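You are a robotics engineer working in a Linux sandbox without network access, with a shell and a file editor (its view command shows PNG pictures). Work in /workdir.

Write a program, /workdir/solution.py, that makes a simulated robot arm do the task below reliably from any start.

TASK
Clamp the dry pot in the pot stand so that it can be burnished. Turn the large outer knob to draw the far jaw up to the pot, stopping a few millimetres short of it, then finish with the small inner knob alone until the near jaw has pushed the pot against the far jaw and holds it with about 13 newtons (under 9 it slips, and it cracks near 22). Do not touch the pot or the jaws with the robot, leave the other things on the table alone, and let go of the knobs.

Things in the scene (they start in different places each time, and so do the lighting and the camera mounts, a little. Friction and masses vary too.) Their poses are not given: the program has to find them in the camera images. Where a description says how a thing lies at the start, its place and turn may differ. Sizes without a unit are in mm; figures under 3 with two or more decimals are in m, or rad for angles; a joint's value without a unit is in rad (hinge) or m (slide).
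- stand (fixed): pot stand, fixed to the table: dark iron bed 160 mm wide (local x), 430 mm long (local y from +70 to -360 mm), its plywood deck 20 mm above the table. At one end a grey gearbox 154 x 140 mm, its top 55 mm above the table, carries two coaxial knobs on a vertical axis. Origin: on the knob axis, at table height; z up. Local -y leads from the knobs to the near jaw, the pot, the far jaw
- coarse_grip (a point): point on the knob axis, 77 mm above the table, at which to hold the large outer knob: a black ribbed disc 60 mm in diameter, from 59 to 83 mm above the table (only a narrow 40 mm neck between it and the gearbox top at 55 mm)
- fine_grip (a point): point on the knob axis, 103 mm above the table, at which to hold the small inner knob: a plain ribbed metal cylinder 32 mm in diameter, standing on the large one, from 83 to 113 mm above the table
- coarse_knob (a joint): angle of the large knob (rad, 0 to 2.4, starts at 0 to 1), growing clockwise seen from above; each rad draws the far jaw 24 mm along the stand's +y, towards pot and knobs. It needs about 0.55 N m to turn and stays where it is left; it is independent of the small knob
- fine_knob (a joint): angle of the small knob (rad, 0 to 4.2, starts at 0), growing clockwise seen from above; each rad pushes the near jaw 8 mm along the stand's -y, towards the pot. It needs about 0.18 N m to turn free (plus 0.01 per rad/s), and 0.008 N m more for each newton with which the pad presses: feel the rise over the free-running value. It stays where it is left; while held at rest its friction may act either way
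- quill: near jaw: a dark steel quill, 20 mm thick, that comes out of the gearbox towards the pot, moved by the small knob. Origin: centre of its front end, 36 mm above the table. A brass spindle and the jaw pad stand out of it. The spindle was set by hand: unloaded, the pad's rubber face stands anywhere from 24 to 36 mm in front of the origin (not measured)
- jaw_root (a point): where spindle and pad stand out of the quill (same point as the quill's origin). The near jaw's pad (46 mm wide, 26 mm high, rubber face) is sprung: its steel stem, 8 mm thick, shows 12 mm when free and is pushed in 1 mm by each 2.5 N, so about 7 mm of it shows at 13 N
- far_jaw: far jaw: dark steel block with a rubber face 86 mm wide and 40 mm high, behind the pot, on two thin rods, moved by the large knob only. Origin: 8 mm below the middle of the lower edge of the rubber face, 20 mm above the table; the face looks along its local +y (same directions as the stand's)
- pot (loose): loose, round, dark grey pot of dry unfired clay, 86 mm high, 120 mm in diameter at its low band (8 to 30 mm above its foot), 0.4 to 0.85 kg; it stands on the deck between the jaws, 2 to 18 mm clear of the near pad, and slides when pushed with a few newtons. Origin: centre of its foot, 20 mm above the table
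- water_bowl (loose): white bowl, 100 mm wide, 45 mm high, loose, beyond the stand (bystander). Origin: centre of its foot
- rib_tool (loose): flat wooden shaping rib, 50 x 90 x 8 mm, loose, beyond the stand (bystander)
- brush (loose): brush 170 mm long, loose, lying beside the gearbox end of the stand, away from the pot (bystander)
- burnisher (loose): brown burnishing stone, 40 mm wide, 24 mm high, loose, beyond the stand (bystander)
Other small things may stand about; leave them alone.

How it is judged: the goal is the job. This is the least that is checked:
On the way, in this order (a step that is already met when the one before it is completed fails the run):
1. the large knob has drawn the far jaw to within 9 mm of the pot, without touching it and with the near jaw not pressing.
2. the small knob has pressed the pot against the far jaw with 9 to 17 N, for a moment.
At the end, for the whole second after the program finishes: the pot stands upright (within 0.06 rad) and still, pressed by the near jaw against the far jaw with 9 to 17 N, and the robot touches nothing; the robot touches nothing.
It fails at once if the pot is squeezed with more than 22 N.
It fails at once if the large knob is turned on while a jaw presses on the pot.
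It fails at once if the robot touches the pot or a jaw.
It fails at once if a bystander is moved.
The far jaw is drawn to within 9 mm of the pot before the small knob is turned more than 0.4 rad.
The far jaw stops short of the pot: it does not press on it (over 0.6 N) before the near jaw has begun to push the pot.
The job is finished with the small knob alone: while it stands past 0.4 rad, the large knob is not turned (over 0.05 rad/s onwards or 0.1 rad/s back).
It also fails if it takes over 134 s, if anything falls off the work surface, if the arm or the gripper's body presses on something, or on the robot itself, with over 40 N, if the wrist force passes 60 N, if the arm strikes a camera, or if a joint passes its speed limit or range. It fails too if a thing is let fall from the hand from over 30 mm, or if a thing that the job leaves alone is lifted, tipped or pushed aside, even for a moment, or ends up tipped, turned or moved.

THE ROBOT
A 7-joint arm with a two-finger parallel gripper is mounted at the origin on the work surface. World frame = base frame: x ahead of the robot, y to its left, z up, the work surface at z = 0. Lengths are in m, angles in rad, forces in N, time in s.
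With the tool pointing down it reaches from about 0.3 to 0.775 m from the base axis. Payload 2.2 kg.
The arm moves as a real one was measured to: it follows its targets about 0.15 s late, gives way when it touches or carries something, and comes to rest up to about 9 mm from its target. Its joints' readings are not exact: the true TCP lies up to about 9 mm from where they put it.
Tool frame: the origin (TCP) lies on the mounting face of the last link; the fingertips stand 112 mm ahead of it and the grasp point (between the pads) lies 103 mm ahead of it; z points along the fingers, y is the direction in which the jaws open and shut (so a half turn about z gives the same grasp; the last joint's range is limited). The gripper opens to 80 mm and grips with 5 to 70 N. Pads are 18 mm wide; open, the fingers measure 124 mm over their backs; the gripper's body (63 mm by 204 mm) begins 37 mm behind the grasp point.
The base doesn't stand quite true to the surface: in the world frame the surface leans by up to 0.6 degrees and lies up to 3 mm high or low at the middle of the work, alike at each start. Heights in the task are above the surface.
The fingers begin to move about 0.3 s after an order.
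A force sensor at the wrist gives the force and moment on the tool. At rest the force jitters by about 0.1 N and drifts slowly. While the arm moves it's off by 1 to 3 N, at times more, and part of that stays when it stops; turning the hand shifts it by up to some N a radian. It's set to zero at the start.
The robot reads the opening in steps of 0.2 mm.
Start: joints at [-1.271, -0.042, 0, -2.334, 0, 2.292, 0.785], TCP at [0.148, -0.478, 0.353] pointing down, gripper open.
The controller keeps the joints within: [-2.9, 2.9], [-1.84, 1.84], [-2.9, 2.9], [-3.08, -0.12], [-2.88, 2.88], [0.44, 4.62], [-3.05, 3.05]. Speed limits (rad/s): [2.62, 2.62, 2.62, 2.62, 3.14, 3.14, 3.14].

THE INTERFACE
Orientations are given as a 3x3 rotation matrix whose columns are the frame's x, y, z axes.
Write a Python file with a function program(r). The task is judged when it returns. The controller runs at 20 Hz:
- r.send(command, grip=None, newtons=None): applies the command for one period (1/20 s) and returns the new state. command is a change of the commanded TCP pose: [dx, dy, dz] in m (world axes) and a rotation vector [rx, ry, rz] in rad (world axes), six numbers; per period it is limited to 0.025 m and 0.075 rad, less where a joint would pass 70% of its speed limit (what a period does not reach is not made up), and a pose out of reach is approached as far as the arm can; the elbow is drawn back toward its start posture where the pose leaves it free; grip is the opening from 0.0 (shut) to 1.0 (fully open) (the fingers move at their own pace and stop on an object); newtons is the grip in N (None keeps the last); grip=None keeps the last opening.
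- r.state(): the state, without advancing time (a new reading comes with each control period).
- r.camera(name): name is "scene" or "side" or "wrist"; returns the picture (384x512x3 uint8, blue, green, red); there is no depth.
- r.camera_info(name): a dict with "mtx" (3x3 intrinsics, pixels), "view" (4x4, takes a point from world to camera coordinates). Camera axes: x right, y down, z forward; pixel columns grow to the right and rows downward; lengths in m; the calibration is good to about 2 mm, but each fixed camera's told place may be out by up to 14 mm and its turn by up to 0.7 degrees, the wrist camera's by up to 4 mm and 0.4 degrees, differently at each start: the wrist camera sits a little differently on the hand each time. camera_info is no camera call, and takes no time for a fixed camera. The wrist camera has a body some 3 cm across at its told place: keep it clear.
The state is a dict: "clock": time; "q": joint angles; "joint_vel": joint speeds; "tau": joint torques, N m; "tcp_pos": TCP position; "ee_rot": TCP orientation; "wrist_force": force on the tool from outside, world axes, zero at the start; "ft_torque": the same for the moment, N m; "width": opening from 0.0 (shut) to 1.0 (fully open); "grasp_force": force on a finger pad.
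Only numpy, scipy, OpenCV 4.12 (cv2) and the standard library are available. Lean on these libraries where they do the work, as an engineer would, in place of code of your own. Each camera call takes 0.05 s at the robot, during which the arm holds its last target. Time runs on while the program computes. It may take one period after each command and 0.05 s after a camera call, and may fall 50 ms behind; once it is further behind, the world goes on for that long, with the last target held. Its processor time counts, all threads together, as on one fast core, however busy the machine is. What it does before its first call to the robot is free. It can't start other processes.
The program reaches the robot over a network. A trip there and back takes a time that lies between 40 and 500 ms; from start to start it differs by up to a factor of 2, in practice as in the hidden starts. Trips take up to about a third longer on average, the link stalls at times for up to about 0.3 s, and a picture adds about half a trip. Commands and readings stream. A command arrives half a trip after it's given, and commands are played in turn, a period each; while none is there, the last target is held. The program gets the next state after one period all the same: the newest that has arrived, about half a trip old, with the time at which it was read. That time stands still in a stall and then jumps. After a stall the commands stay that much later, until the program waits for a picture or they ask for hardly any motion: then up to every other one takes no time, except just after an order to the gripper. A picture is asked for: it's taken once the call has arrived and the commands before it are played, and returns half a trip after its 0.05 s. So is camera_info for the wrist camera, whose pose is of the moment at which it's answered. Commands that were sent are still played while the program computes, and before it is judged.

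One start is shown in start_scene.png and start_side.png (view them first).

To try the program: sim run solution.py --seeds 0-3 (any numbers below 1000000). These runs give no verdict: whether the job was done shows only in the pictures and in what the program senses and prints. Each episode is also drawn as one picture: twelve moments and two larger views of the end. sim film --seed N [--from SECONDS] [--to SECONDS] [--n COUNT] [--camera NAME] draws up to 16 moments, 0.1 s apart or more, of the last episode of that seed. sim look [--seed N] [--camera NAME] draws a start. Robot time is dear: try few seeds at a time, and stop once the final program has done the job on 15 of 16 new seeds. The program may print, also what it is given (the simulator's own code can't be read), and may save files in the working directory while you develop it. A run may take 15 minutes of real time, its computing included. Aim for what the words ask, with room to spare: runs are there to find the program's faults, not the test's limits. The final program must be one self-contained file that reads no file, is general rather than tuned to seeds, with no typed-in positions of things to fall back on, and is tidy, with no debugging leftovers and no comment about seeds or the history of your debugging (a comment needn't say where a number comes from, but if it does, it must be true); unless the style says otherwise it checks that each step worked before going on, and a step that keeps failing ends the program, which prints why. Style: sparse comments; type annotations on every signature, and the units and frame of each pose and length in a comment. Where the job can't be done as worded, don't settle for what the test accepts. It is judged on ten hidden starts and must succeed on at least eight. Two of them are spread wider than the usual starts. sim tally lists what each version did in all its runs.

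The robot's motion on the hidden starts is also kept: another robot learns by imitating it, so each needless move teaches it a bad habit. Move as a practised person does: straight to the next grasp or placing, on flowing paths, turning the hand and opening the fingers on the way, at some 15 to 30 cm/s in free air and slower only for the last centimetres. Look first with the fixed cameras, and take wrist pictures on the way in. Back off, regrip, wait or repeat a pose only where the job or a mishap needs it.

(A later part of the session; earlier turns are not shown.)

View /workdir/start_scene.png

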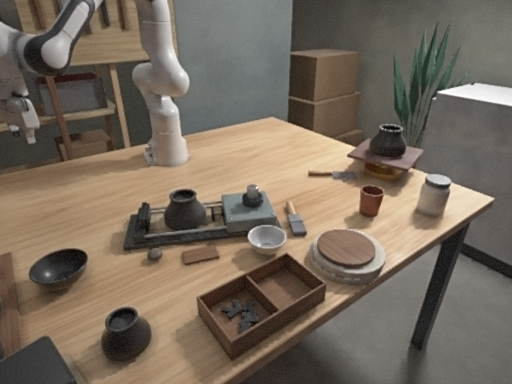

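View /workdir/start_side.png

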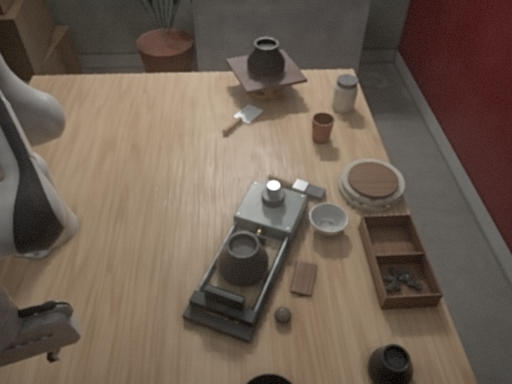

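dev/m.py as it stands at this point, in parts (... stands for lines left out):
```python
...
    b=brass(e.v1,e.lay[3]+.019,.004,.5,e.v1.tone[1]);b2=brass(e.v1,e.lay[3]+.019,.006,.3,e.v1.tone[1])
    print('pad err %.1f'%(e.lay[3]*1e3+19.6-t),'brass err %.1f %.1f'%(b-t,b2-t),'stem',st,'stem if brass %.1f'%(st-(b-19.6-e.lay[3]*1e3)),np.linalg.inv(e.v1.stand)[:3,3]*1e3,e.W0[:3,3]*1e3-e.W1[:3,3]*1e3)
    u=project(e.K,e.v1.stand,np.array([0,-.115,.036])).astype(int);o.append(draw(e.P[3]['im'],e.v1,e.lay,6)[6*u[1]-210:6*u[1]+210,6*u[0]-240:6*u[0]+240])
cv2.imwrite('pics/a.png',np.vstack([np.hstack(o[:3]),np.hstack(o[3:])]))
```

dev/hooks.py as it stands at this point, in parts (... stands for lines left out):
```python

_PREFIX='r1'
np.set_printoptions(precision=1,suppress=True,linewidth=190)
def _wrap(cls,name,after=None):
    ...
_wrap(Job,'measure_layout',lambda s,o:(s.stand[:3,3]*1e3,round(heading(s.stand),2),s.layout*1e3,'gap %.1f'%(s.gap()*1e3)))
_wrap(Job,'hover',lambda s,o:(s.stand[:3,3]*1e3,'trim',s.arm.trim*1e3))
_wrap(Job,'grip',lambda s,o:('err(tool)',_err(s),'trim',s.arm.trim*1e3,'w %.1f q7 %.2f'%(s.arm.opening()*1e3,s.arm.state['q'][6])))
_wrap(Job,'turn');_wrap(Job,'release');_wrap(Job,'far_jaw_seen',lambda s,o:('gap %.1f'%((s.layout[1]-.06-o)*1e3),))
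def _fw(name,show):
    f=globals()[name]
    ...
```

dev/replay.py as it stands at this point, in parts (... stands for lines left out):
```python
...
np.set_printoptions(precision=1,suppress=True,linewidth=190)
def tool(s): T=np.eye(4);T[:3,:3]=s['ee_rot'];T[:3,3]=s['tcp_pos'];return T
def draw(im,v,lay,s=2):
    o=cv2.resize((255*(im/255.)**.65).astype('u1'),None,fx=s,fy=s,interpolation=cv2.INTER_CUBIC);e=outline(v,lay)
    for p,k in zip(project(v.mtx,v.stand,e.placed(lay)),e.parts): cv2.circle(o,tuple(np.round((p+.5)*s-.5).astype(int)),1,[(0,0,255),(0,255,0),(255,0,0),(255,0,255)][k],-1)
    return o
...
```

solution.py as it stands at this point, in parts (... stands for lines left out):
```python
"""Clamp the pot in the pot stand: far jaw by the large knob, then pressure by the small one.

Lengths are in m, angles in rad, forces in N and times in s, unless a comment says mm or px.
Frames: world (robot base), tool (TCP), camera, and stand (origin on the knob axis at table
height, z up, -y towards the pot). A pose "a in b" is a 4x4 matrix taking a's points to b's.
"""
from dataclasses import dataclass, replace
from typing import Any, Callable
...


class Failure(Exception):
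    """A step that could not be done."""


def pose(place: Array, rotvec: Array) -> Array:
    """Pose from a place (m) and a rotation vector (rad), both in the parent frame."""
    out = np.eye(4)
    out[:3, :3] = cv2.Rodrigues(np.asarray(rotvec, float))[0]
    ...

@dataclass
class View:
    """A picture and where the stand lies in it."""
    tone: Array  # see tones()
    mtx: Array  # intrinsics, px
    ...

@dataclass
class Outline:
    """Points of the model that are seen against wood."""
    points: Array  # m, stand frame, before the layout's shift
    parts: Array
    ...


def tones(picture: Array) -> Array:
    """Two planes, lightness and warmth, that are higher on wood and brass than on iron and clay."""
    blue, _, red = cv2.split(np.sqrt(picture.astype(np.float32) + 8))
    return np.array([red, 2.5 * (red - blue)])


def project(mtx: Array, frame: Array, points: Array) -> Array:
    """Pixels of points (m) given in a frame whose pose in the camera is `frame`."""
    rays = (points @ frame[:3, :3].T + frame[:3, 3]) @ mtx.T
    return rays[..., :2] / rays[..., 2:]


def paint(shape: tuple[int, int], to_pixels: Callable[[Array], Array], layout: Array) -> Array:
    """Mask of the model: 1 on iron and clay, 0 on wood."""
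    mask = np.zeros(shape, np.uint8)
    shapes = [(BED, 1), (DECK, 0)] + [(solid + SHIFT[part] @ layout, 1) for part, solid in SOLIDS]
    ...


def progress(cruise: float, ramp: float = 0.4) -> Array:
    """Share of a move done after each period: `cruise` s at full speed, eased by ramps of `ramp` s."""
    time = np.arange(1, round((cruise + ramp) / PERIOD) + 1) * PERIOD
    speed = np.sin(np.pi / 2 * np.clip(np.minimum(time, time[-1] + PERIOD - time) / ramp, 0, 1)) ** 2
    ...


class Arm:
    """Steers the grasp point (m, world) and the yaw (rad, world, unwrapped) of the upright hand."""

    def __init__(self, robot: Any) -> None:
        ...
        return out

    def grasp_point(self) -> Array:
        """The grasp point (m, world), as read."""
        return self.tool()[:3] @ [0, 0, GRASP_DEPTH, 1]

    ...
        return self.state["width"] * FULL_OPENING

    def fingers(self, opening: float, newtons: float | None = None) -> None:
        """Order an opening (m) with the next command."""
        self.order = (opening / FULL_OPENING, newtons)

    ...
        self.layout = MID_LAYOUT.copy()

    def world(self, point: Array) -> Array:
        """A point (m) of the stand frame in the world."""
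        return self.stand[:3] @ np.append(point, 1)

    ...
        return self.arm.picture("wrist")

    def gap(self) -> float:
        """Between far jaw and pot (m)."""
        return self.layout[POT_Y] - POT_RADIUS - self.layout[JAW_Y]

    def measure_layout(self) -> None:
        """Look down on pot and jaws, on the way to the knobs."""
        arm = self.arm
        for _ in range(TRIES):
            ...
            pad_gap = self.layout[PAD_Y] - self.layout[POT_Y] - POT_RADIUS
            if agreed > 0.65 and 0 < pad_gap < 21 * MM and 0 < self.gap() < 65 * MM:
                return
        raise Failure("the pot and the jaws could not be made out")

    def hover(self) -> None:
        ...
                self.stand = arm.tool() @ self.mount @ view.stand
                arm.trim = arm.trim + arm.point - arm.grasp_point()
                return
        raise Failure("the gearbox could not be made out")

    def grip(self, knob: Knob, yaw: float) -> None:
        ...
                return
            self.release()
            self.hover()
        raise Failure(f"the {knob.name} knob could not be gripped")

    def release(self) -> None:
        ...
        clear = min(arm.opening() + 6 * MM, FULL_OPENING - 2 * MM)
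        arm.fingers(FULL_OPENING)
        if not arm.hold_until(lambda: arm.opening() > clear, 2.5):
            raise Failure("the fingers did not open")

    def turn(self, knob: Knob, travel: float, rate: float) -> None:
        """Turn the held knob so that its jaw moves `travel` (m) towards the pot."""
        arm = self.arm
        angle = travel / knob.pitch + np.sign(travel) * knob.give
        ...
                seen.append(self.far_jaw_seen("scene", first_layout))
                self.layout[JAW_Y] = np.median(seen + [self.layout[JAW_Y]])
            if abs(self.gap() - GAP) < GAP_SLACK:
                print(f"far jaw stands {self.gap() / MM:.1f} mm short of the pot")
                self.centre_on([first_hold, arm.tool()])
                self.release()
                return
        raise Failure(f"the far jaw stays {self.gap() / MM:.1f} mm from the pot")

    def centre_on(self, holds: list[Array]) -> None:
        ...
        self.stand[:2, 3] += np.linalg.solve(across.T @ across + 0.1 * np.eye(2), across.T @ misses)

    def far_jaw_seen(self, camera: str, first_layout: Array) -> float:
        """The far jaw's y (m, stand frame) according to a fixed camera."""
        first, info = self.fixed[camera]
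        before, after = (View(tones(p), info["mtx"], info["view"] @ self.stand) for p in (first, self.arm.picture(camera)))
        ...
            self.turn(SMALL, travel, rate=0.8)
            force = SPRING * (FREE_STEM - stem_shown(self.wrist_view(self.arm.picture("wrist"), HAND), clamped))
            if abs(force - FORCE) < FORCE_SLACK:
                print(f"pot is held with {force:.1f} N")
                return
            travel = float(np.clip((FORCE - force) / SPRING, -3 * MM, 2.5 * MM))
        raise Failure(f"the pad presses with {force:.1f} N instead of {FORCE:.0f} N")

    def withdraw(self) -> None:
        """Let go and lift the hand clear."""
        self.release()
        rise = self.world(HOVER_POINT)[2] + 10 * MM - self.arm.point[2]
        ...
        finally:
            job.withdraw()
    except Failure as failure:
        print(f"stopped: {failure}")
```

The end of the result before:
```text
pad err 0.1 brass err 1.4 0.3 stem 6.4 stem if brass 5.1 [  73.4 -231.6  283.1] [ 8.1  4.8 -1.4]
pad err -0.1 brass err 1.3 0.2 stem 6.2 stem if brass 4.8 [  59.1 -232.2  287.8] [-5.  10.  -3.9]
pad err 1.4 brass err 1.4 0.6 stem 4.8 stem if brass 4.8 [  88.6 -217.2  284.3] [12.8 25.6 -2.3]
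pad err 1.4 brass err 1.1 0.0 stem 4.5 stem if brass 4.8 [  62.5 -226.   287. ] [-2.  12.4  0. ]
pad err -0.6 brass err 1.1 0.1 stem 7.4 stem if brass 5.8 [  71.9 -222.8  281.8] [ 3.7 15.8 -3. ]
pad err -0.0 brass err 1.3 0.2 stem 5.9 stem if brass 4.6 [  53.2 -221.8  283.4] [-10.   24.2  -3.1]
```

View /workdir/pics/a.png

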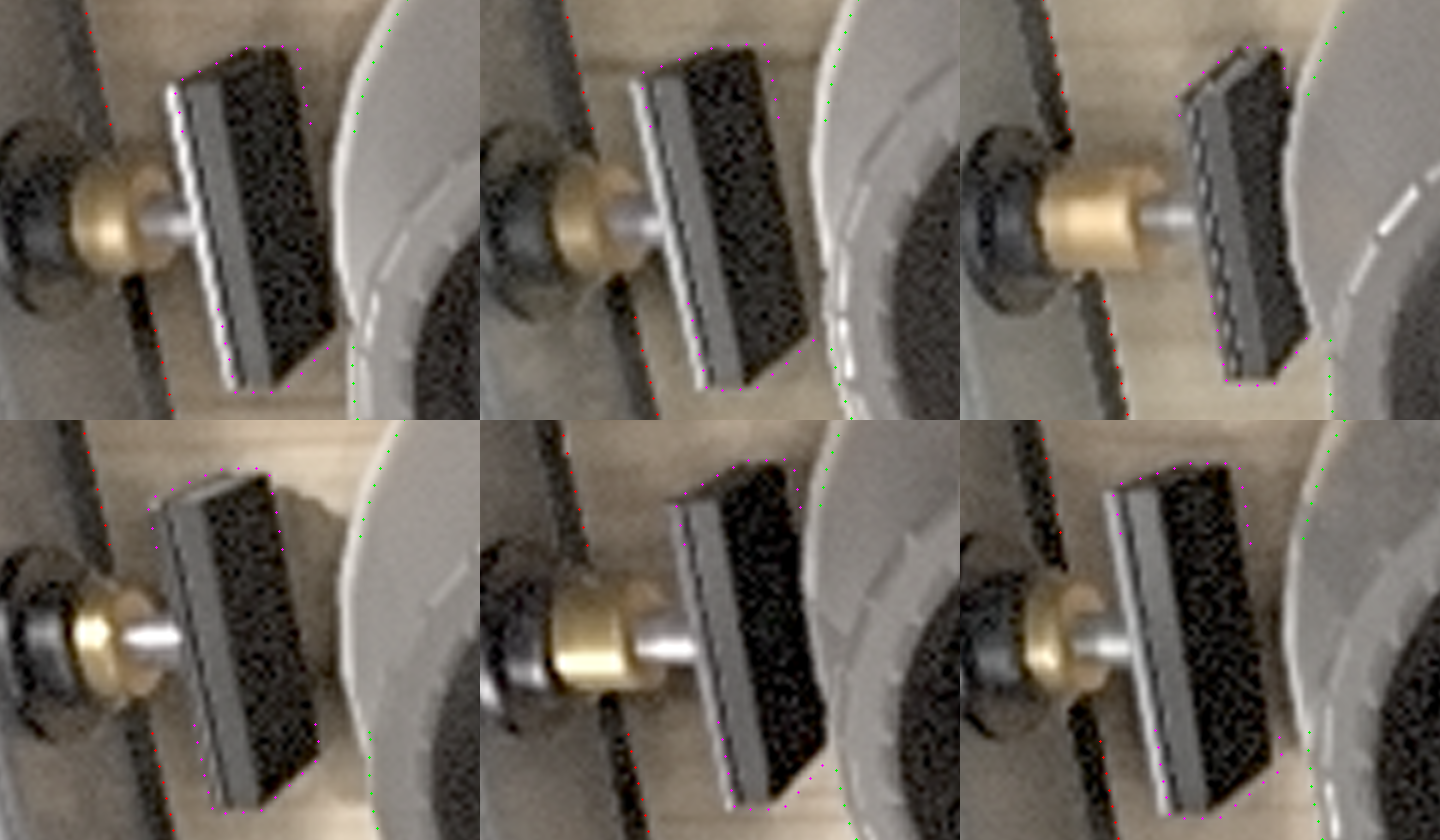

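```bash
cd /workdir; cat > solution.py <<'E'
"""Clamp the pot in the pot stand: far jaw by the large knob, then pressure by the small one.

Lengths are in m, angles in rad, forces in N and times in s, unless a comment says mm or px.
Frames: world (robot base), tool (TCP), camera, and stand (origin on the knob axis at table
height, z up, -y towards the pot). A pose "a in b" is a 4x4 matrix taking a's points to b's.
"""
from dataclasses import dataclass, replace
from typing import Any, Callable

import cv2
import numpy as np
from scipy.ndimage import gaussian_filter1d, map_coordinates
from scipy.optimize import least_squares
from scipy.spatial.transform import Rotation

Array = np.ndarray
Rectangles = tuple[tuple[int, int, int, int], ...]  # px: x, y, width, height
MM = 0.001


class Failure(Exception):
    """A step that could not be done."""


def pose(place: Array, rotvec: Any = (0, 0, 0)) -> Array:
    """Pose from a place (m) and a rotation vector (rad), both in the parent frame."""
    out = np.eye(4)
    out[:3, :3] = cv2.Rodrigues(np.asarray(rotvec, float))[0]
    out[:3, 3] = place
    return out


def heading(frame: Array) -> float:
    """Direction (rad) of a pose's x axis about the z axis of its parent frame."""
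    return float(np.arctan2(frame[1, 0], frame[0, 0]))


# ---------------------------------------------------------------- model of the stand

def box(half_x: float, y: tuple[float, float], z: tuple[float, float]) -> Array:
    """Corners (m, stand frame) of a box that is symmetric in x, from sizes in mm."""
    return MM * np.array([(a, b, c) for a in (-half_x, half_x) for b in y for c in z])


def ring(radius: float, *heights: float) -> Array:
    """Points (m, stand frame) on circles about the z axis, from sizes in mm."""
    turn = np.linspace(0, 2 * np.pi, 48, endpoint=False)
    return MM * np.array([(radius * np.cos(a), radius * np.sin(a), z) for z in heights for a in turn])


def rod(radius: float, x: float, y: tuple[float, float], z: float) -> Array:
    """Points (m, stand frame) on the ends of a cylinder along y, from sizes in mm."""
    return ring(radius, *y)[:, [0, 2, 1]] + MM * np.array([x, 0, z])


# A layout (m, stand frame) holds the pot's centre and the faces of far jaw and near pad;
# SHIFT[part] @ layout is the place of that part.
POT_X, POT_Y, JAW_Y, PAD_Y = range(4)
FIXED, POT, JAW, PAD = range(4)
SHIFT = np.zeros((4, 3, 4))
SHIFT[POT, 0, POT_X] = SHIFT[POT, 1, POT_Y] = SHIFT[JAW, 1, JAW_Y] = SHIFT[PAD, 1, PAD_Y] = 1
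MID_LAYOUT = MM * np.array([0, -193, -286, -123])  # middle of the ranges that are searched

# Convex solids (m, stand frame, each about its part's place).
BED = np.vstack([box(80, (70, -360), (0, 14.5)), box(79, (69, -359), (0, 15.5))])
DECK = box(60.5, (-89, -335), (20, 20))[::2]
SOLIDS = [
    (FIXED, np.vstack([box(77, (55, -83), (15, 53)), box(76, (56, -84), (15, 53)),
                       box(75, (54, -82), (15, 55))])),  # gearbox
    (FIXED, ring(30, 59, 83)),  # large knob
    (FIXED, ring(16, 83, 113)),  # small knob
    (FIXED, rod(5, 69, (-84, -280), 29)),
    (FIXED, rod(5, -69, (-84, -280), 29)),
    (POT, np.vstack([ring(59.7, 28), ring(60, 40), ring(58.7, 50), ring(34, 92)])),
    (POT, ring(38.5, 101, 105)),  # rim
    (JAW, box(43, (-0.8, -9), (28, 68))),  # rubber
    (JAW, box(45, (-9, -22.3), (28, 72))),  # block
    (JAW, box(75, (-9.1, -38.1), (21, 38))),  # crossbar
    (PAD, box(23, (0, 7), (23, 49))),
]
SPINDLE_ROOM = rod(12, 0, (-84, -150), 36)  # no edges are sought here
SPINDLE_HEIGHT, SPINDLE_RADIUS = 36 * MM, 8 * MM  # m, stand frame
POT_RADIUS, PAD_THICKNESS, FREE_STEM = 60 * MM, 7.6 * MM, 12 * MM  # m

# Outline of the open fingertips (m, tool frame) and its normals in the wrist picture.
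TIP_POINTS = MM * np.array([(x, side * y, z) for side in (-1, 1) for x, y, z in
                            [(6.1, y, 112) for y in (42, 44, 46, 48)]
                            + [(x, 37.3, 103) for x in (1.0, 1.8, 2.6, 3.4)]
                            + [(-7.5, y, 94.4) for y in (42.5, 44.5)]])
TIP_NORMALS = np.array([n for side in (-1, 1) for n in [(0, -1)] * 4 + [(-side, 0)] * 4 + [(0, 1)] * 2])
OPEN_FINGERS: Rectangles = ((0, 268, 160, 116), (315, 268, 197, 116))
SHUT_FINGERS: Rectangles = ((0, 268, 512, 116),)


# ---------------------------------------------------------------- vision

@dataclass
class View:
    """A picture and where the stand lies in it."""
    tone: Array  # see tones()
    mtx: Array  # intrinsics, px
    stand: Array  # stand in camera, m
    blind: Rectangles = ()

    def pixels(self, points: Array) -> Array:
        """Pixels of points (m, stand frame)."""
        return project(self.mtx, self.stand, points)

    def eye(self) -> Array:
        """The camera's place (m, stand frame)."""
        return np.linalg.inv(self.stand)[:3, 3]


@dataclass
class Outline:
    """Points of the model that are seen against wood."""
    points: Array  # m, stand frame, about their part's place
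    parts: Array
    normals: Array  # in the picture, towards the wood

    def placed(self, layout: Array) -> Array:
        """The points (m, stand frame) in a layout."""
        return self.points + SHIFT[self.parts] @ layout

    def only(self, keep: Array) -> "Outline":
        return Outline(self.points[keep], self.parts[keep], self.normals[keep])


def tones(picture: Array) -> Array:
    """Two planes, lightness and warmth, that are higher on wood and brass than on iron and clay."""
    blue, _, red = cv2.split(np.sqrt(picture.astype(np.float32) + 8))
    return np.array([red, 2.5 * (red - blue)])


def project(mtx: Array, frame: Array, points: Array) -> Array:
    """Pixels of points (m) given in a frame whose pose in the camera is `frame`."""
    rays = (points @ frame[:3, :3].T + frame[:3, 3]) @ mtx.T
    return rays[..., :2] / rays[..., 2:]


def sample(image: Array, pixels: Array) -> Array:
    return map_coordinates(image, [pixels[..., 1], pixels[..., 0]], order=1, mode="nearest")


def fill_hull(mask: Array, pixels: Array, value: int) -> None:
    cv2.fillConvexPoly(mask, cv2.convexHull(np.round(16 * pixels).astype(np.int32)), value, shift=4)


def paint(shape: tuple[int, int], to_pixels: Callable[[Array], Array], layout: Array) -> Array:
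    """Mask of the model: 1 on iron and clay, 0 on wood."""
    mask = np.zeros(shape, np.uint8)
    fill_hull(mask, to_pixels(BED), 1)
    fill_hull(mask, to_pixels(DECK), 0)
    for part, solid in SOLIDS:
        fill_hull(mask, to_pixels(solid + SHIFT[part] @ layout), 1)
    return mask


def outline(view: View, layout: Array, parts: tuple[int, ...]) -> Outline:
    """The edges of the given parts that have wood beside them in this view."""
    points, owners, normals = [], [], []
    for part, solid in [(FIXED, DECK), (FIXED, BED)] + SOLIDS:
        corners = view.pixels(solid + SHIFT[part] @ layout)
        hull = cv2.convexHull(corners.astype(np.float32), returnPoints=False).ravel()
        loop = np.append(hull, hull[0])
        sides = np.diff(corners[loop], axis=0)
        lengths = np.linalg.norm(sides, axis=1)  # px
        ends = np.append(0, np.cumsum(lengths))
        at = np.arange(1.5, ends[-1], 3.0)
        side = np.searchsorted(ends, at) - 1
        points.append(np.column_stack([np.interp(at, ends, c) for c in solid[loop].T]))
        owners.append(np.full(len(at), part))
        normals.append(sides[side, ::-1] / lengths[side, None] * ([-1, 1] if solid is DECK else [1, -1]))
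    edges = Outline(np.vstack(points), np.concatenate(owners), np.vstack(normals))

    zoom, unknown = 3, 2
    rows, cols = view.tone[0].shape
    mask = paint((zoom * rows, zoom * cols), lambda p: zoom * view.pixels(p), layout)
    fill_hull(mask, zoom * view.pixels(SPINDLE_ROOM), unknown)
    for x, y, w, h in view.blind:
        mask[zoom * y:zoom * (y + h), zoom * x:zoom * (x + w)] = unknown
    pixels = view.pixels(edges.placed(layout))
    keep = np.isin(edges.parts, parts) & np.all((pixels > 4) & (pixels < [cols - 5, rows - 5]), axis=1)
    for offset, value in ((-1.5, 1), (0.8, 0), (3.0, 0)):  # px along the normal
        at = np.round(zoom * (pixels + offset * edges.normals)).astype(int)
        keep &= mask[at[:, 1].clip(0, zoom * rows - 1), at[:, 0].clip(0, zoom * cols - 1)] == value
    if not keep.any():
        raise Failure("a part of the stand is out of sight")
    return edges.only(keep)


def find_steps(tone: Array, pixels: Array, normals: Array, reach: float) -> tuple[Array, Array]:
    """Where (px) the tone rises most along each normal within `reach` px, and how steeply."""
    offsets = np.arange(-reach - 2, reach + 2.01, 0.25)
    lines = pixels[:, None] + offsets[:, None] * normals[:, None]
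    across = normals[:, None, ::-1] * [1, -1]
    profiles = np.mean([[sample(plane, lines + k * across) for plane in tone] for k in (-1, 0, 1)], axis=0)
    slope = np.linalg.norm(gaussian_filter1d(profiles, 2.5, order=1, mode="nearest").clip(0), axis=0)
    best = (slope * np.exp(-0.3 * (offsets / reach) ** 2))[:, 8:-8].argmax(axis=1) + 8
    peak = slope[np.arange(len(best)), best]
    weight = np.clip(slope - 0.7 * peak[:, None], 0, None) * (abs(offsets - offsets[best, None]) <= 1.5)
    found = weight @ offsets / (weight.sum(axis=1) + 1e-9)
    return pixels + found[:, None] * normals, peak


def match_stand(views: list[View], degrees: Array, reach: float, cell: float) -> Array:
    """Best turn and shift (up to `reach`, in steps of `cell`, m) of the stand, as a pose in its present frame."""
    level = 25 * MM  # the pictures are compared in this plane, m, stand frame
    centre = np.array([0, -0.145, 0])  # middle of the bed, m, stand frame
    half, margin = round(0.27 / cell), round(reach / cell)
    axis = cell * np.arange(-half - margin, half + margin + 1)
    grid = centre + np.stack(np.broadcast_arrays(axis, axis[:, None], level), -1)
    maps = []
    for view in views:
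        warmth = view.tone[1] / np.percentile(view.tone[1], 75)
        grey = np.clip(1.6 - 2 * warmth, 0, 1).astype(np.float32) - 0.3
        for x, y, w, h in view.blind:
            grey[y:y + h, x:x + w] = 0
        maps.append(cv2.remap(grey, view.pixels(grid).astype(np.float32), None, cv2.INTER_LINEAR))

    def template(eye: Array, turned: Array) -> Array:
        """The model's edges, turned by a pose and seen from `eye` (both m, stand frame)."""
        def to_cells(points: Array) -> Array:
            rays = points @ turned[:3, :3].T + turned[:3, 3] - eye
            return (eye + rays * (level - eye[2]) / rays[:, 2:] - centre)[:, :2] / cell + half

        mask = paint((2 * half + 1, 2 * half + 1), to_cells, MID_LAYOUT).astype(np.float32)
        return mask - cv2.GaussianBlur(mask, (0, 0), 4)

    best_score, best = -np.inf, np.eye(4)
    for yaw in np.radians(degrees):
        turn = pose(centre, (0, 0, yaw)) @ pose(-centre)
        score = sum(cv2.matchTemplate(grey, template(view.eye(), turn), cv2.TM_CCORR)
                    for view, grey in zip(views, maps))
        _, top, _, at = cv2.minMaxLoc(score)
        if top > best_score:
            best_score, best = top, pose(np.append(cell * (np.array(at) - margin), 0)) @ turn
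    return best


def fit_stand(view: View, layout: Array, reaches: tuple[float, ...],
              parts: tuple[int, ...]) -> tuple[View, Array, float]:
    """Fit stand and parts to the edges within `reaches` px; also gives the share of edges that agree."""
    first_stand, first_layout = view.stand, layout
    # Change of place (m), turn (rad) and layout (m) in the stand frame that costs as much as 1 px.
    trust = np.array([5 * MM] * 3 + [0.004, 0.004, 0.02] + [5 * MM] * 4)
    change = np.zeros(len(trust))

    def apply(x: Array) -> tuple[Array, Array]:
        x = x * trust
        return first_stand @ pose(x[:3], x[3:6]), first_layout + x[6:]

    def misses(x: Array) -> Array:
        stand, shifted = apply(x)
        return np.sum((project(view.mtx, stand, edges.placed(shifted)) - found) * edges.normals, axis=1)

    for reach in reaches:
        edges = outline(view, layout, parts)
        tone = view.tone if reach <= 3 else view.tone[1:]  # in a wide search highlights would mislead
        found, rise = find_steps(tone, view.pixels(edges.placed(layout)), edges.normals, reach)
        clarity = np.clip(rise / (np.percentile(rise, 60) + 1e-9), 0, 1)
        for tolerance in (reach / 2, reach / 4, reach / 4):
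            weight = np.sqrt(clarity / (1 + (misses(change) / tolerance) ** 2))
            change = least_squares(lambda x: np.append(weight * misses(x), x), change, method="lm", max_nfev=25).x
        stand, layout = apply(change)
        view = replace(view, stand=stand)
    return view, layout, float(np.mean((abs(misses(change)) < 1) & (clarity > 0.3)))


def slide(view: View, layout: Array, part: int, index: int, reach: float) -> Array:
    """The layout with one entry moved (up to `reach`, m) to where the part's edges are strongest."""
    smooth = cv2.GaussianBlur(view.tone.sum(axis=0), (0, 0), 0.8)
    edges = outline(view, layout, (part,))
    tries = layout + np.arange(-reach, reach, MM / 2)[:, None] * np.eye(4)[index]
    pixels = view.pixels(np.array([edges.placed(t) for t in tries]))
    rise = sample(smooth, pixels + 1.5 * edges.normals) - sample(smooth, pixels - 1.5 * edges.normals)
    return tries[rise.sum(axis=1).argmax()]


def true_mount(pictures: list[Array], mtx: Array, told: Array) -> Array:
    """The wrist camera in the tool frame (m), moved so that the fingertips fall where they are seen."""
    light = cv2.GaussianBlur(tones(np.max(pictures, axis=0))[0], (0, 0), 0.8)
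    shift = np.zeros(3)  # m, tool frame
    for step, count in ((1.0 * MM, 9), (0.2 * MM, 6)):
        axis = step * np.arange(-count, count + 1)
        tries = shift + np.stack(np.meshgrid(axis, axis, axis), -1).reshape(-1, 3)
        pixels = project(mtx, np.linalg.inv(told), TIP_POINTS - tries[:, None])
        rise = sample(light, pixels + TIP_NORMALS) - sample(light, pixels - TIP_NORMALS)
        shift = tries[rise.sum(axis=1).argmax()]
    return pose(shift) @ told


def fixed_view(picture: Array, info: dict, stand: Array) -> View:
    """A fixed camera's view, given the stand in the world (m)."""
    return View(tones(picture), info["mtx"], info["view"] @ stand)


def find_stand(pictures: list[tuple[Array, dict]]) -> Array:
    """The stand in the world (m), from the fixed cameras, to within a few centimetres."""
    stand = pose(np.array([0.5, 0.15, 0]))  # m, world: lays the search over the arm's reach
    for degrees, reach, cell in ((np.arange(0, 360, 8), 0.35, 8 * MM), (np.arange(-9, 9.1, 1.5), 0.04, 4 * MM)):
        stand = stand @ match_stand([fixed_view(*p, stand) for p in pictures], degrees, reach, cell)
    return stand


def spindle_end(view: View, y: Array, radius: float) -> float:
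    """Which of the places `y` (m, stand frame, rising evenly) the brass ends at, `radius` m from its axis."""
    eye = view.eye()
    around = np.arctan2(eye[0], eye[2] - SPINDLE_HEIGHT) + np.linspace(-0.35, 0.35, 9)[:, None]
    skin = np.broadcast_arrays(radius * np.sin(around), y, SPINDLE_HEIGHT + radius * np.cos(around))
    warmth = sample(view.tone[1], view.pixels(np.stack(skin, -1))).mean(axis=0)
    return float(y[gaussian_filter1d(warmth, 0.7 * MM / (y[1] - y[0]), order=1, mode="nearest").argmax()])


def survey(view: View) -> tuple[View, Array, float]:
    """Stand, layout and share of agreeing edges from a wrist picture taken above the pot."""
    view = replace(view, stand=view.stand @ match_stand([view], np.arange(-6, 6.1), 0.06, 2 * MM))
    view, layout, _ = fit_stand(view, MID_LAYOUT, (9, 5, 3), (FIXED,))
    layout = slide(view, layout, POT, POT_Y, 25 * MM)
    layout = slide(view, layout, POT, POT_X, 15 * MM)
    layout = slide(view, layout, POT, POT_Y, 6 * MM)
    layout = slide(view, layout, JAW, JAW_Y, 24 * MM)
    layout[PAD_Y] = layout[POT_Y] + POT_RADIUS + 10 * MM
    layout = slide(view, layout, PAD, PAD_Y, 11 * MM)
    view, layout, agreed = fit_stand(view, layout, (3, 2), (FIXED, POT, JAW, PAD))
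    # Shadows blur the pad's edges; the brass spindle's end face, a known way behind it, is sharper.
    behind = PAD_THICKNESS + FREE_STEM
    layout[PAD_Y] = spindle_end(view, layout[PAD_Y] + behind + MM * np.arange(-5, 5, 0.05), 6 * MM) - behind
    return view, layout, agreed


def sight_gearbox(view: View, layout: Array) -> tuple[View, float]:
    """Stand and share of agreeing edges from a wrist picture taken at the knobs."""
    view = replace(view, stand=view.stand @ match_stand([view], np.arange(-1, 1.1), 0.02, 2 * MM))
    view, _, agreed = fit_stand(view, layout, (14, 9, 5, 3, 2), (FIXED,))
    return view, agreed


def stem_shown(view: View, layout: Array) -> float:
    """Length (m) of steel stem between the brass spindle and the pad."""
    layout = slide(view, layout, PAD, PAD_Y, 6 * MM)
    view, layout, _ = fit_stand(view, layout, (3, 2), (FIXED, PAD))
    back = layout[PAD_Y] + PAD_THICKNESS
    return spindle_end(view, back + MM * np.arange(-1, 15, 0.05), SPINDLE_RADIUS) - back


def far_jaw_seen(before: View, after: View, layout: Array, near: float) -> float:
    """The far jaw's y (m, stand frame) in `after`, sought about `near`; `layout` is that of `before`."""
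    before = replace(before, stand=before.stand @ match_stand([before], np.arange(-1, 1.1), 0.04, 4 * MM))
    before, moved, _ = fit_stand(before, layout, (4, 3, 2), (FIXED,))
    moved[JAW_Y] = near
    after = replace(after, stand=before.stand)
    moved = slide(after, moved, JAW, JAW_Y, 30 * MM)
    return float(fit_stand(after, moved, (2,), (FIXED, JAW))[1][JAW_Y])


# ---------------------------------------------------------------- motion

PERIOD = 0.05
LAG = 14  # periods within which a command shows in the state
GRASP_POINT = np.array([0, 0, 103 * MM, 1])  # m, tool frame
FULL_OPENING = 80 * MM  # m
DOWN = np.diag([1.0, -1.0, -1.0])  # tool in world at yaw 0
# Joint friction: over the first REVERSAL (m) of a rise the hand drifts outward and stays low.
REVERSAL, RISE_DRIFT, RISE_SHORTFALL = 20 * MM, 10 * MM, 4 * MM  # m, world


def progress(cruise: float, ramp: float = 0.4) -> Array:
    """Share of a move done after each period: `cruise` s at full speed, eased by ramps of `ramp` s."""
    time = np.arange(1, round((cruise + ramp) / PERIOD) + 1) * PERIOD
    speed = np.sin(np.pi / 2 * np.clip(np.minimum(time, time[-1] + PERIOD - time) / ramp, 0, 1)) ** 2
    return np.cumsum(speed) / speed.sum()


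class Arm:
    """Steers the grasp point (m, world) and the yaw (rad, world, unwrapped) of the upright hand."""

    def __init__(self, robot: Any) -> None:
        self.robot = robot
        self.state = robot.state()
        self.sent = self.tool()  # commanded tool in world, m
        self.point = self.read_point()
        self.yaw = heading(self.sent)
        self.trail = [self.point] * LAG
        self.trim = np.zeros(3)  # m, world: makes up for where the arm comes to rest
        self.risen = 0.0  # 0 after going down, 1 after going up
        self.order: tuple[float | None, float | None] = (None, None)

    def tool(self) -> Array:
        """The tool in the world (m), as read."""
        out = pose(self.state["tcp_pos"])
        out[:3, :3] = self.state["ee_rot"]
        return out

    def read_point(self) -> Array:
        """The grasp point (m, world), as read."""
        return self.tool()[:3] @ GRASP_POINT

    def read_yaw(self) -> float:
        """The yaw (rad, world, unwrapped), as read."""
        return self.yaw + (heading(self.tool()) - self.yaw + np.pi) % (2 * np.pi) - np.pi

    def opening(self) -> float:
        """Between the fingers (m), as read."""
        return self.state["width"] * FULL_OPENING

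    def fingers(self, opening: float, newtons: float | None = None) -> None:
        """Order an opening (m) with the next command."""
        self.order = (min(opening / FULL_OPENING, 1.0), newtons)

    def step(self, point: Array, yaw: float, servo: bool = False) -> None:
        """One period towards `point` (m, world); `servo` trims the axes on which it has stood still."""
        self.trail = self.trail[1:] + [point]
        if servo:
            steady = np.ptp(self.trail, axis=0) < 1.5 * MM
            self.trim = np.clip(self.trim + 0.06 * steady * (point - self.read_point()), -12 * MM, 12 * MM)
        self.risen = float(np.clip(self.risen + (point[2] - self.point[2]) / REVERSAL, 0, 1))
        friction = self.risen * np.append(-RISE_DRIFT * point[:2] / np.linalg.norm(point[:2]), RISE_SHORTFALL)
        target = pose(point + self.trim + friction + GRASP_POINT[:3], (0, 0, yaw))
        target[:3, :3] = target[:3, :3] @ DOWN
        turn = Rotation.from_matrix(target[:3, :3] @ self.sent[:3, :3].T).as_rotvec()
        self.state = self.robot.send(np.append(target[:3, 3] - self.sent[:3, 3], turn), *self.order)
        self.sent, self.point, self.yaw, self.order = target, point, yaw, (None, None)

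    def hold_until(self, done: Callable[[], bool], seconds: float) -> bool:
        for _ in range(round(seconds / PERIOD)):
            if done():
                break
            self.step(self.point, self.yaw)
        return done()

    def move(self, point: Array, yaw: float, speed: float = 0.27, rate: float = 1.3, via: Array | None = None,
             opening: float | None = None, servo: bool = False) -> None:
        """Go to `point` on a curve drawn towards `via` (m, world), within `speed` (m/s) and `rate` (rad/s).

        The fingers are sent to `opening` (m) once the point is reached, while the hand may still turn.
        """
        start, first_yaw = self.point, self.yaw
        via = (start + point) / 2 if via is None else via
        t = np.linspace(0, 1, 60)[:, None]
        curve = (1 - t) ** 2 * start + 2 * t * (1 - t) * via + t ** 2 * point
        length = np.append(0, np.cumsum(np.linalg.norm(np.diff(curve, axis=0), axis=1)))
        travel = progress(length[-1] / speed)
        for k, turned in enumerate(progress(max(length[-1] / speed, abs(yaw - first_yaw) / rate))):
            if opening is not None and k == len(travel) - 1:
                self.fingers(opening)
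            gone = length[-1] * travel[min(k, len(travel) - 1)]
            self.step(np.array([np.interp(gone, length, c) for c in curve.T]),
                      first_yaw + turned * (yaw - first_yaw), servo)

    def picture(self, camera: str, settle: float = 0.0) -> Array:
        """A picture `settle` s after the last command; the state is brought up to that moment."""
        for _ in range(round(settle / PERIOD)):
            self.step(self.point, self.yaw)
        picture = self.robot.camera(camera)
        self.state = self.robot.state()
        return picture


# ---------------------------------------------------------------- the job

@dataclass(frozen=True)
class Knob:
    name: str
    height: float  # of the grasp point, m, stand frame
    diameter: float  # m
    pitch: float  # jaw travel, m per rad clockwise
    give: float  # rad by which the wrist lags when it turns this knob


LARGE = Knob("large", 79 * MM, 60 * MM, 24 * MM, 0.042)  # held 2 mm high: the palm clears the small knob
SMALL = Knob("small", 103 * MM, 32 * MM, 8 * MM, 0.028)
GRIP_NEWTONS = 50.0
GAP, GAP_SLACK = 4.5 * MM, 2.5 * MM  # m, between far jaw and pot after the large knob
FORCE, FORCE_SLACK, SPRING = 13.0, 1.8, 2.5 / MM  # N, N, N per m
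SURVEY_POINT = MM * np.array([-10, -235, 205])  # grasp point, m, stand frame: camera over the gap
HOVER_POINT = MM * np.array([0, 0, 150])  # grasp point, m, stand frame: above the knobs
HOVER_YAW = 0.9  # rad, stand frame: all round the gearbox is in view
STEM_YAW = -0.65  # rad, stand frame: the stem is in view while the small knob is held
WRIST_LIMIT = 2.8  # rad, last joint
AGREED = 0.6  # share of edges that a trusted fit explains
TRIES = 3


class Job:
    def __init__(self, robot: Any) -> None:
        self.arm = arm = Arm(robot)
        self.fixed = {name: (arm.picture(name), robot.camera_info(name)) for name in ("side", "scene")}
        self.first_picture = arm.picture("wrist")
        info = robot.camera_info("wrist")
        self.mtx = info["mtx"]
        self.mount = np.linalg.inv(info["view"] @ arm.tool())  # wrist camera in tool, m
        self.stand = find_stand(list(self.fixed.values()))  # stand in world, m
        self.layout = np.full(4, np.nan)  # m, stand frame

    def world(self, point: Array) -> Array:
        """A point (m) of the stand frame in the world."""
        return self.stand[:3] @ np.append(point, 1)

    def camera(self) -> Array:
        """The wrist camera in the world (m)."""
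        return self.arm.tool() @ self.mount

    def wrist_view(self, picture: Array, blind: Rectangles) -> View:
        return View(tones(picture), self.mtx, np.linalg.inv(self.camera()) @ self.stand, blind)

    def gap(self) -> float:
        """Between far jaw and pot (m)."""
        return self.layout[POT_Y] - POT_RADIUS - self.layout[JAW_Y]

    def measure_layout(self) -> None:
        """Look down on pot and jaws, on the way to the knobs."""
        for _ in range(TRIES):
            self.arm.move(self.world(SURVEY_POINT), heading(self.stand))
            picture = self.arm.picture("wrist", settle=0.1)
            self.mount = true_mount([self.first_picture, picture], self.mtx, self.mount)
            view, self.layout, agreed = survey(self.wrist_view(picture, OPEN_FINGERS))
            if agreed > AGREED / 2:
                self.stand = self.camera() @ view.stand
            pad_gap = self.layout[PAD_Y] - self.layout[POT_Y] - POT_RADIUS
            if agreed > AGREED and -MM < pad_gap < 22 * MM and 0 < self.gap() < 65 * MM:
                return
        raise Failure("the pot and the jaws could not be made out")

    def hover(self) -> None:
        """Come down above the knobs and find their axis."""
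        arm = self.arm
        for _ in range(TRIES):
            point = self.world(HOVER_POINT)
            arm.move(point, heading(self.stand) + HOVER_YAW, via=np.append(point[:2], max(arm.point[2], point[2])))
            view, agreed = sight_gearbox(self.wrist_view(arm.picture("wrist", settle=0.35), OPEN_FINGERS), self.layout)
            if agreed > AGREED:
                self.stand = self.camera() @ view.stand
                arm.trim = arm.trim + point - arm.read_point()
                return
        raise Failure("the gearbox could not be made out")

    def grip(self, knob: Knob, yaw: float) -> None:
        """Take hold of a knob with the hand at `yaw` (rad, world)."""
        arm = self.arm
        for _ in range(TRIES):
            point = self.world(np.array([0, 0, knob.height]))
            arm.move(point, yaw, speed=0.12, opening=knob.diameter + 20 * MM, servo=knob is SMALL)
            arm.fingers(0, GRIP_NEWTONS)
            held = arm.hold_until(lambda: arm.state["grasp_force"] > GRIP_NEWTONS / 2, 2.5)
            if held and abs(arm.opening() - knob.diameter) < 3 * MM and np.linalg.norm(arm.read_point() - point) < 8 * MM:
                return
            self.release()
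            self.hover()
        raise Failure(f"the {knob.name} knob could not be gripped")

    def release(self) -> None:
        arm = self.arm
        clear = min(arm.opening() + 6 * MM, FULL_OPENING - 2 * MM)  # m, between the fingers
        arm.fingers(FULL_OPENING)
        if not arm.hold_until(lambda: arm.opening() > clear, 2.5):
            raise Failure("the fingers did not open")

    def turn(self, knob: Knob, travel: float) -> None:
        """Turn the held knob so that its jaw moves `travel` (m) towards the pot."""
        angle = travel / knob.pitch + np.sign(travel) * knob.give
        self.arm.move(self.arm.point, self.arm.read_yaw() - angle, rate=0.8)

    def centre_on(self, holds: list[Array]) -> None:
        """Move the knob axis to midway between the fingers of each hold (tool in world, m)."""
        axis = self.world(np.array([0, 0, LARGE.height]))
        across = np.array([hold[:2, 1] for hold in holds])
        misses = [hold[:3, 1] @ (hold[:3] @ GRASP_POINT - axis) for hold in holds]
        self.stand[:2, 3] += np.linalg.solve(across.T @ across + 0.1 * np.eye(2), across.T @ misses)

    def look_at_far_jaw(self, camera: str, first_layout: Array, settle: float) -> float:
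        """The far jaw's y (m, stand frame) according to a fixed camera."""
        first, info = self.fixed[camera]
        before, after = (fixed_view(p, info, self.stand) for p in (first, self.arm.picture(camera, settle)))
        return far_jaw_seen(before, after, first_layout, first_layout[POT_Y] - POT_RADIUS - GAP)

    def draw_far_jaw(self) -> None:
        """Turn the large knob until the far jaw stands just short of the pot."""
        arm = self.arm
        overrun = arm.state["q"][6] + (self.gap() - GAP) / LARGE.pitch - WRIST_LIMIT
        self.grip(LARGE, arm.yaw + max(overrun, 0))
        first_layout, first_hold = self.layout.copy(), arm.tool()
        for _ in range(TRIES):
            yaw = arm.read_yaw()
            self.turn(LARGE, self.gap() - GAP)
            seen = self.look_at_far_jaw("side", first_layout, settle=0.2)
            reckoned = self.layout[JAW_Y] + LARGE.pitch * (yaw - arm.read_yaw())
            if abs(seen - reckoned) > GAP_SLACK:
                reckoned = np.median([reckoned, seen, self.look_at_far_jaw("scene", first_layout, settle=0)])
            self.layout[JAW_Y] = reckoned
            if abs(self.gap() - GAP) < GAP_SLACK:
                print(f"far jaw stands {self.gap() / MM:.1f} mm short of the pot")
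                self.centre_on([first_hold, arm.tool()])
                self.release()
                return
        raise Failure(f"the far jaw stays {self.gap() / MM:.1f} mm from the pot")

    def read_force(self, clamped: Array) -> float:
        """The pad's force (N), from how much of its stem shows; `clamped` is the expected layout."""
        for _ in range(TRIES):
            view, agreed = sight_gearbox(self.wrist_view(self.arm.picture("wrist", settle=0.2), SHUT_FINGERS), clamped)
            if agreed > AGREED:
                return SPRING * (FREE_STEM - stem_shown(view, clamped))
        raise Failure("the pad's stem could not be made out")

    def press(self) -> None:
        """Turn the small knob until the pad holds the pot against the far jaw."""
        clamped = self.layout.copy()
        clamped[POT_Y] = clamped[JAW_Y] + POT_RADIUS
        clamped[PAD_Y] = clamped[POT_Y] + POT_RADIUS
        travel = self.layout[PAD_Y] - clamped[PAD_Y] + FORCE / SPRING  # m
        self.grip(SMALL, heading(self.stand) + STEM_YAW + travel / SMALL.pitch)
        for _ in range(TRIES + 1):
            self.turn(SMALL, travel)
            force = self.read_force(clamped)
            if abs(force - FORCE) < FORCE_SLACK:
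                print(f"pot is held with {force:.1f} N")
                return
            travel = float(np.clip(0.85 * (FORCE - force) / SPRING, -2.5 * MM, 2.5 * MM))
        raise Failure(f"the pad presses with {force:.1f} N instead of {FORCE:.0f} N")

    def withdraw(self) -> None:
        """Let go and lift the hand clear."""
        self.release()
        rise = self.world(HOVER_POINT)[2] - self.arm.point[2]  # m, world
        if rise > 10 * MM:
            self.arm.move(self.arm.point + [0, 0, rise], self.arm.yaw, speed=0.18)
            if not self.arm.hold_until(lambda: self.arm.point[2] - self.arm.read_point()[2] < 15 * MM, 2.0):
                raise Failure("the hand did not come clear of the knobs")


def program(r: Any) -> None:
    job = Job(r)
    try:
        try:
            job.measure_layout()
            job.hover()
            job.draw_far_jaw()
            job.press()
        finally:
            job.withdraw()
    except Failure as failure:
        print(f"stopped: {failure}")
E
cat > dev/build.sh <<'E'
cd /workdir; cat solution.py dev/hooks.py dev/logwrap.py > dev/run_log.py
E
sed -i "s/'far_jaw_seen'/'look_at_far_jaw'/; s/sight_knobs/sight_gearbox/; s/grasp_point/read_point/; s/_PREFIX='r1'/_PREFIX='r3'/" dev/hooks.py
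sed -i 's/sight_knobs/sight_gearbox/; s/,FINGERS/,OPEN_FINGERS/g; s/b=HAND/b=SHUT_FINGERS/; s/outline(v,lay)/outline(v,lay,(0,1,2,3))/' dev/replay.py
cat > dev/m.py <<'E'
from replay import *
for e in eps('r2_*'):
    l0=e.lay.copy();l=l0.copy();P=[p for p in e.P[5:] if p['name']=='wrist']
    sp=[p for p in e.P if p['name']=='side'];a1=e.yaw(e.last('griplarge'))-e.yaw(sp[1]['st']);l[2]+=.024*a1;g=(l[1]-l[2])*1e3-60
    l[1]=l[2]+.06;l[3]=l[2]+.12;a=e.yaw(e.last('gripsmall'))-e.yaw(P[2]['st'])
    print(e.lay*1e3,'gap %.1f'%g,'pred %.1f'%(12-8*a+(e.lay[3]-l[3])*1e3),'meas %.1f'%(1e3*stem_shown(sight_gearbox(e.view(P[2]),l)[0],l)),'free %.1f'%(1e3*stem_shown(sight_gearbox(e.view(P[1]),l0)[0],l0)))
E
python3 dev/m.py
cat > dev/looks.sh <<'E'
for s in $(seq 200 247); do for c in side scene; do f=$(sim look --seed $s --camera $c | awk '{print $2}'); mv $f data/look_${s}_$c.png; done; done
E
sh dev/looks.sh; cat > dev/m2.py <<'E'
from replay import *
d=pickle.load(open(sorted(glob.glob('data/p0_*'))[3],'rb'));o=[]
for s in range(200,248):
    P=[(cv2.imread(f'data/look_{s}_{c}.png'),d[c+'_i']) for c in('side','scene')]
    W=find_stand(P[:1]);W2=find_stand(P[1:]);print(s,W[:2,3]*1e3,round(heading(W),2),round(heading(W2),2),end=' | ')
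    o.append(cv2.resize(draw(P[0][0],fixed_view(*P[0],W),MID_LAYOUT,1)[80:384,120:400],None,fx=.8,fy=.8,interpolation=3))
cv2.imwrite('pics/a.png',np.vstack([np.hstack(o[i:i+8]) for i in range(0,48,8)]))
E
python3 dev/m2.py
```

View /workdir/pics/a.png

```text
[  -3.  -194.4 -293.2 -121.5] gap 3.5 pred 6.2 meas 6.1 free 12.0
[   0.4 -194.1 -284.2 -119.4] gap 3.6 pred 6.3 meas 6.0 free 12.0
[   0.6 -193.  -278.8 -127.2] gap 3.6 pred 5.1 meas 5.0 free 12.1
[  -3.5 -194.3 -278.9 -118.7] gap 3.6 pred 4.7 meas 4.9 free 11.9
[   4.1 -193.2 -295.7 -123.6] gap 3.5 pred 6.6 meas 7.6 free 12.1
[  -1.5 -192.3 -285.6 -118.4] gap 3.6 pred 6.2 meas 6.0 free 11.8
200 [468.3 155.9] 0.19 0.17 | 201 [ 569.6 -275. ] 3.05 -0.11 | 202 [404.2 159.1] 0.7 0.7 | 203 [512.  172.4] 0.37 0.31 | 204 [507.7 211.9] -0.19 -0.19 | 205 [445.   60.1] 0.14 0.2 | 206 [475.8 138. ] -0.03 -0.06 | 207 [ 457.9 -128. ] 2.93 -0.25 | 208 [500.2 218. ] 0.03 -0.03 | 209 [520.6 184.6] 0.17 0.14 | 210 [ 485.  -180.7] 2.93 -0.25 | 211 [485.3  66.3] 0.37 0.31 | 212 [480.4 169.8] 0.05 0.05 | 213 [456.3  79.5] 0.23 0.13 | 214 [516.2  38. ] 0.03 -0.06 | 215 [477.4 135.8] 0.42 0.36 | 216 [443.2 178.5] 0.51 0.48 | 217 [555.4 170.3] 0.23 0.28 | 218 [495.  148.2] 0.42 0.38 | 219 [488.3  -4.7] 0.19 0.17 | 220 [479.8 112.8] 0.33 0.31 | 221 [429.6 119.9] 0.45 0.42 | 222 [ 549.9 -147.9] 3.07 -0.03 | 223 [ 538.4 -271.4] -3.07 0.13 | 224 [421.9 -22.2] -0.28 -0.31 | 225 [529.6 -87.6] 3.07 -0.03 | 226 [460.5 198.4] 0.23 0.23 | 227 [549.6   8.3] -0.65 -0.7 | 228 [ 518.4 -191.6] -3.07 0.03 | 229 [535.5 173.6] 0.11 0.14 | 230 [440.4   9.8] 0.05 0.14 | 231 [507.9 161.1] -0.11 -0.28 | 232 [ 457.6 -179. ] 3.05 -0.09 | 233 [ 478.1 -107.3] 3.05 -0.14 | 234 [ 445.5 -250.4] 2.96 -0.19 | 235 [443.4  72.1] -0.17 -0.28 | 236 [526.5 107.4] -0.31 -0.2 | 237 [489.3  60.6] 0.56 0.58 | 238 [427.5 210. ] 0.31 0.31 | 239 [511.9 121.7] -0.11 -0.09 | 240 [571.6  98.8] -0.19 -0.14 | 241 [544.8  29.5] 0.25 0.22 | 242 [479.8 110. ] -0.03 -0.14 | 243 [ 441.4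 -136.1] 3.1 -0.06 | 244 [484.6  82.3] -0.23 -0.28 | 245 [544.8 203.4] -0.23 -0.31 | 246 [455.6 181.8] -0.05 -0.09 | 247 [460.5  74.5] -0.25 -0.34 |
```

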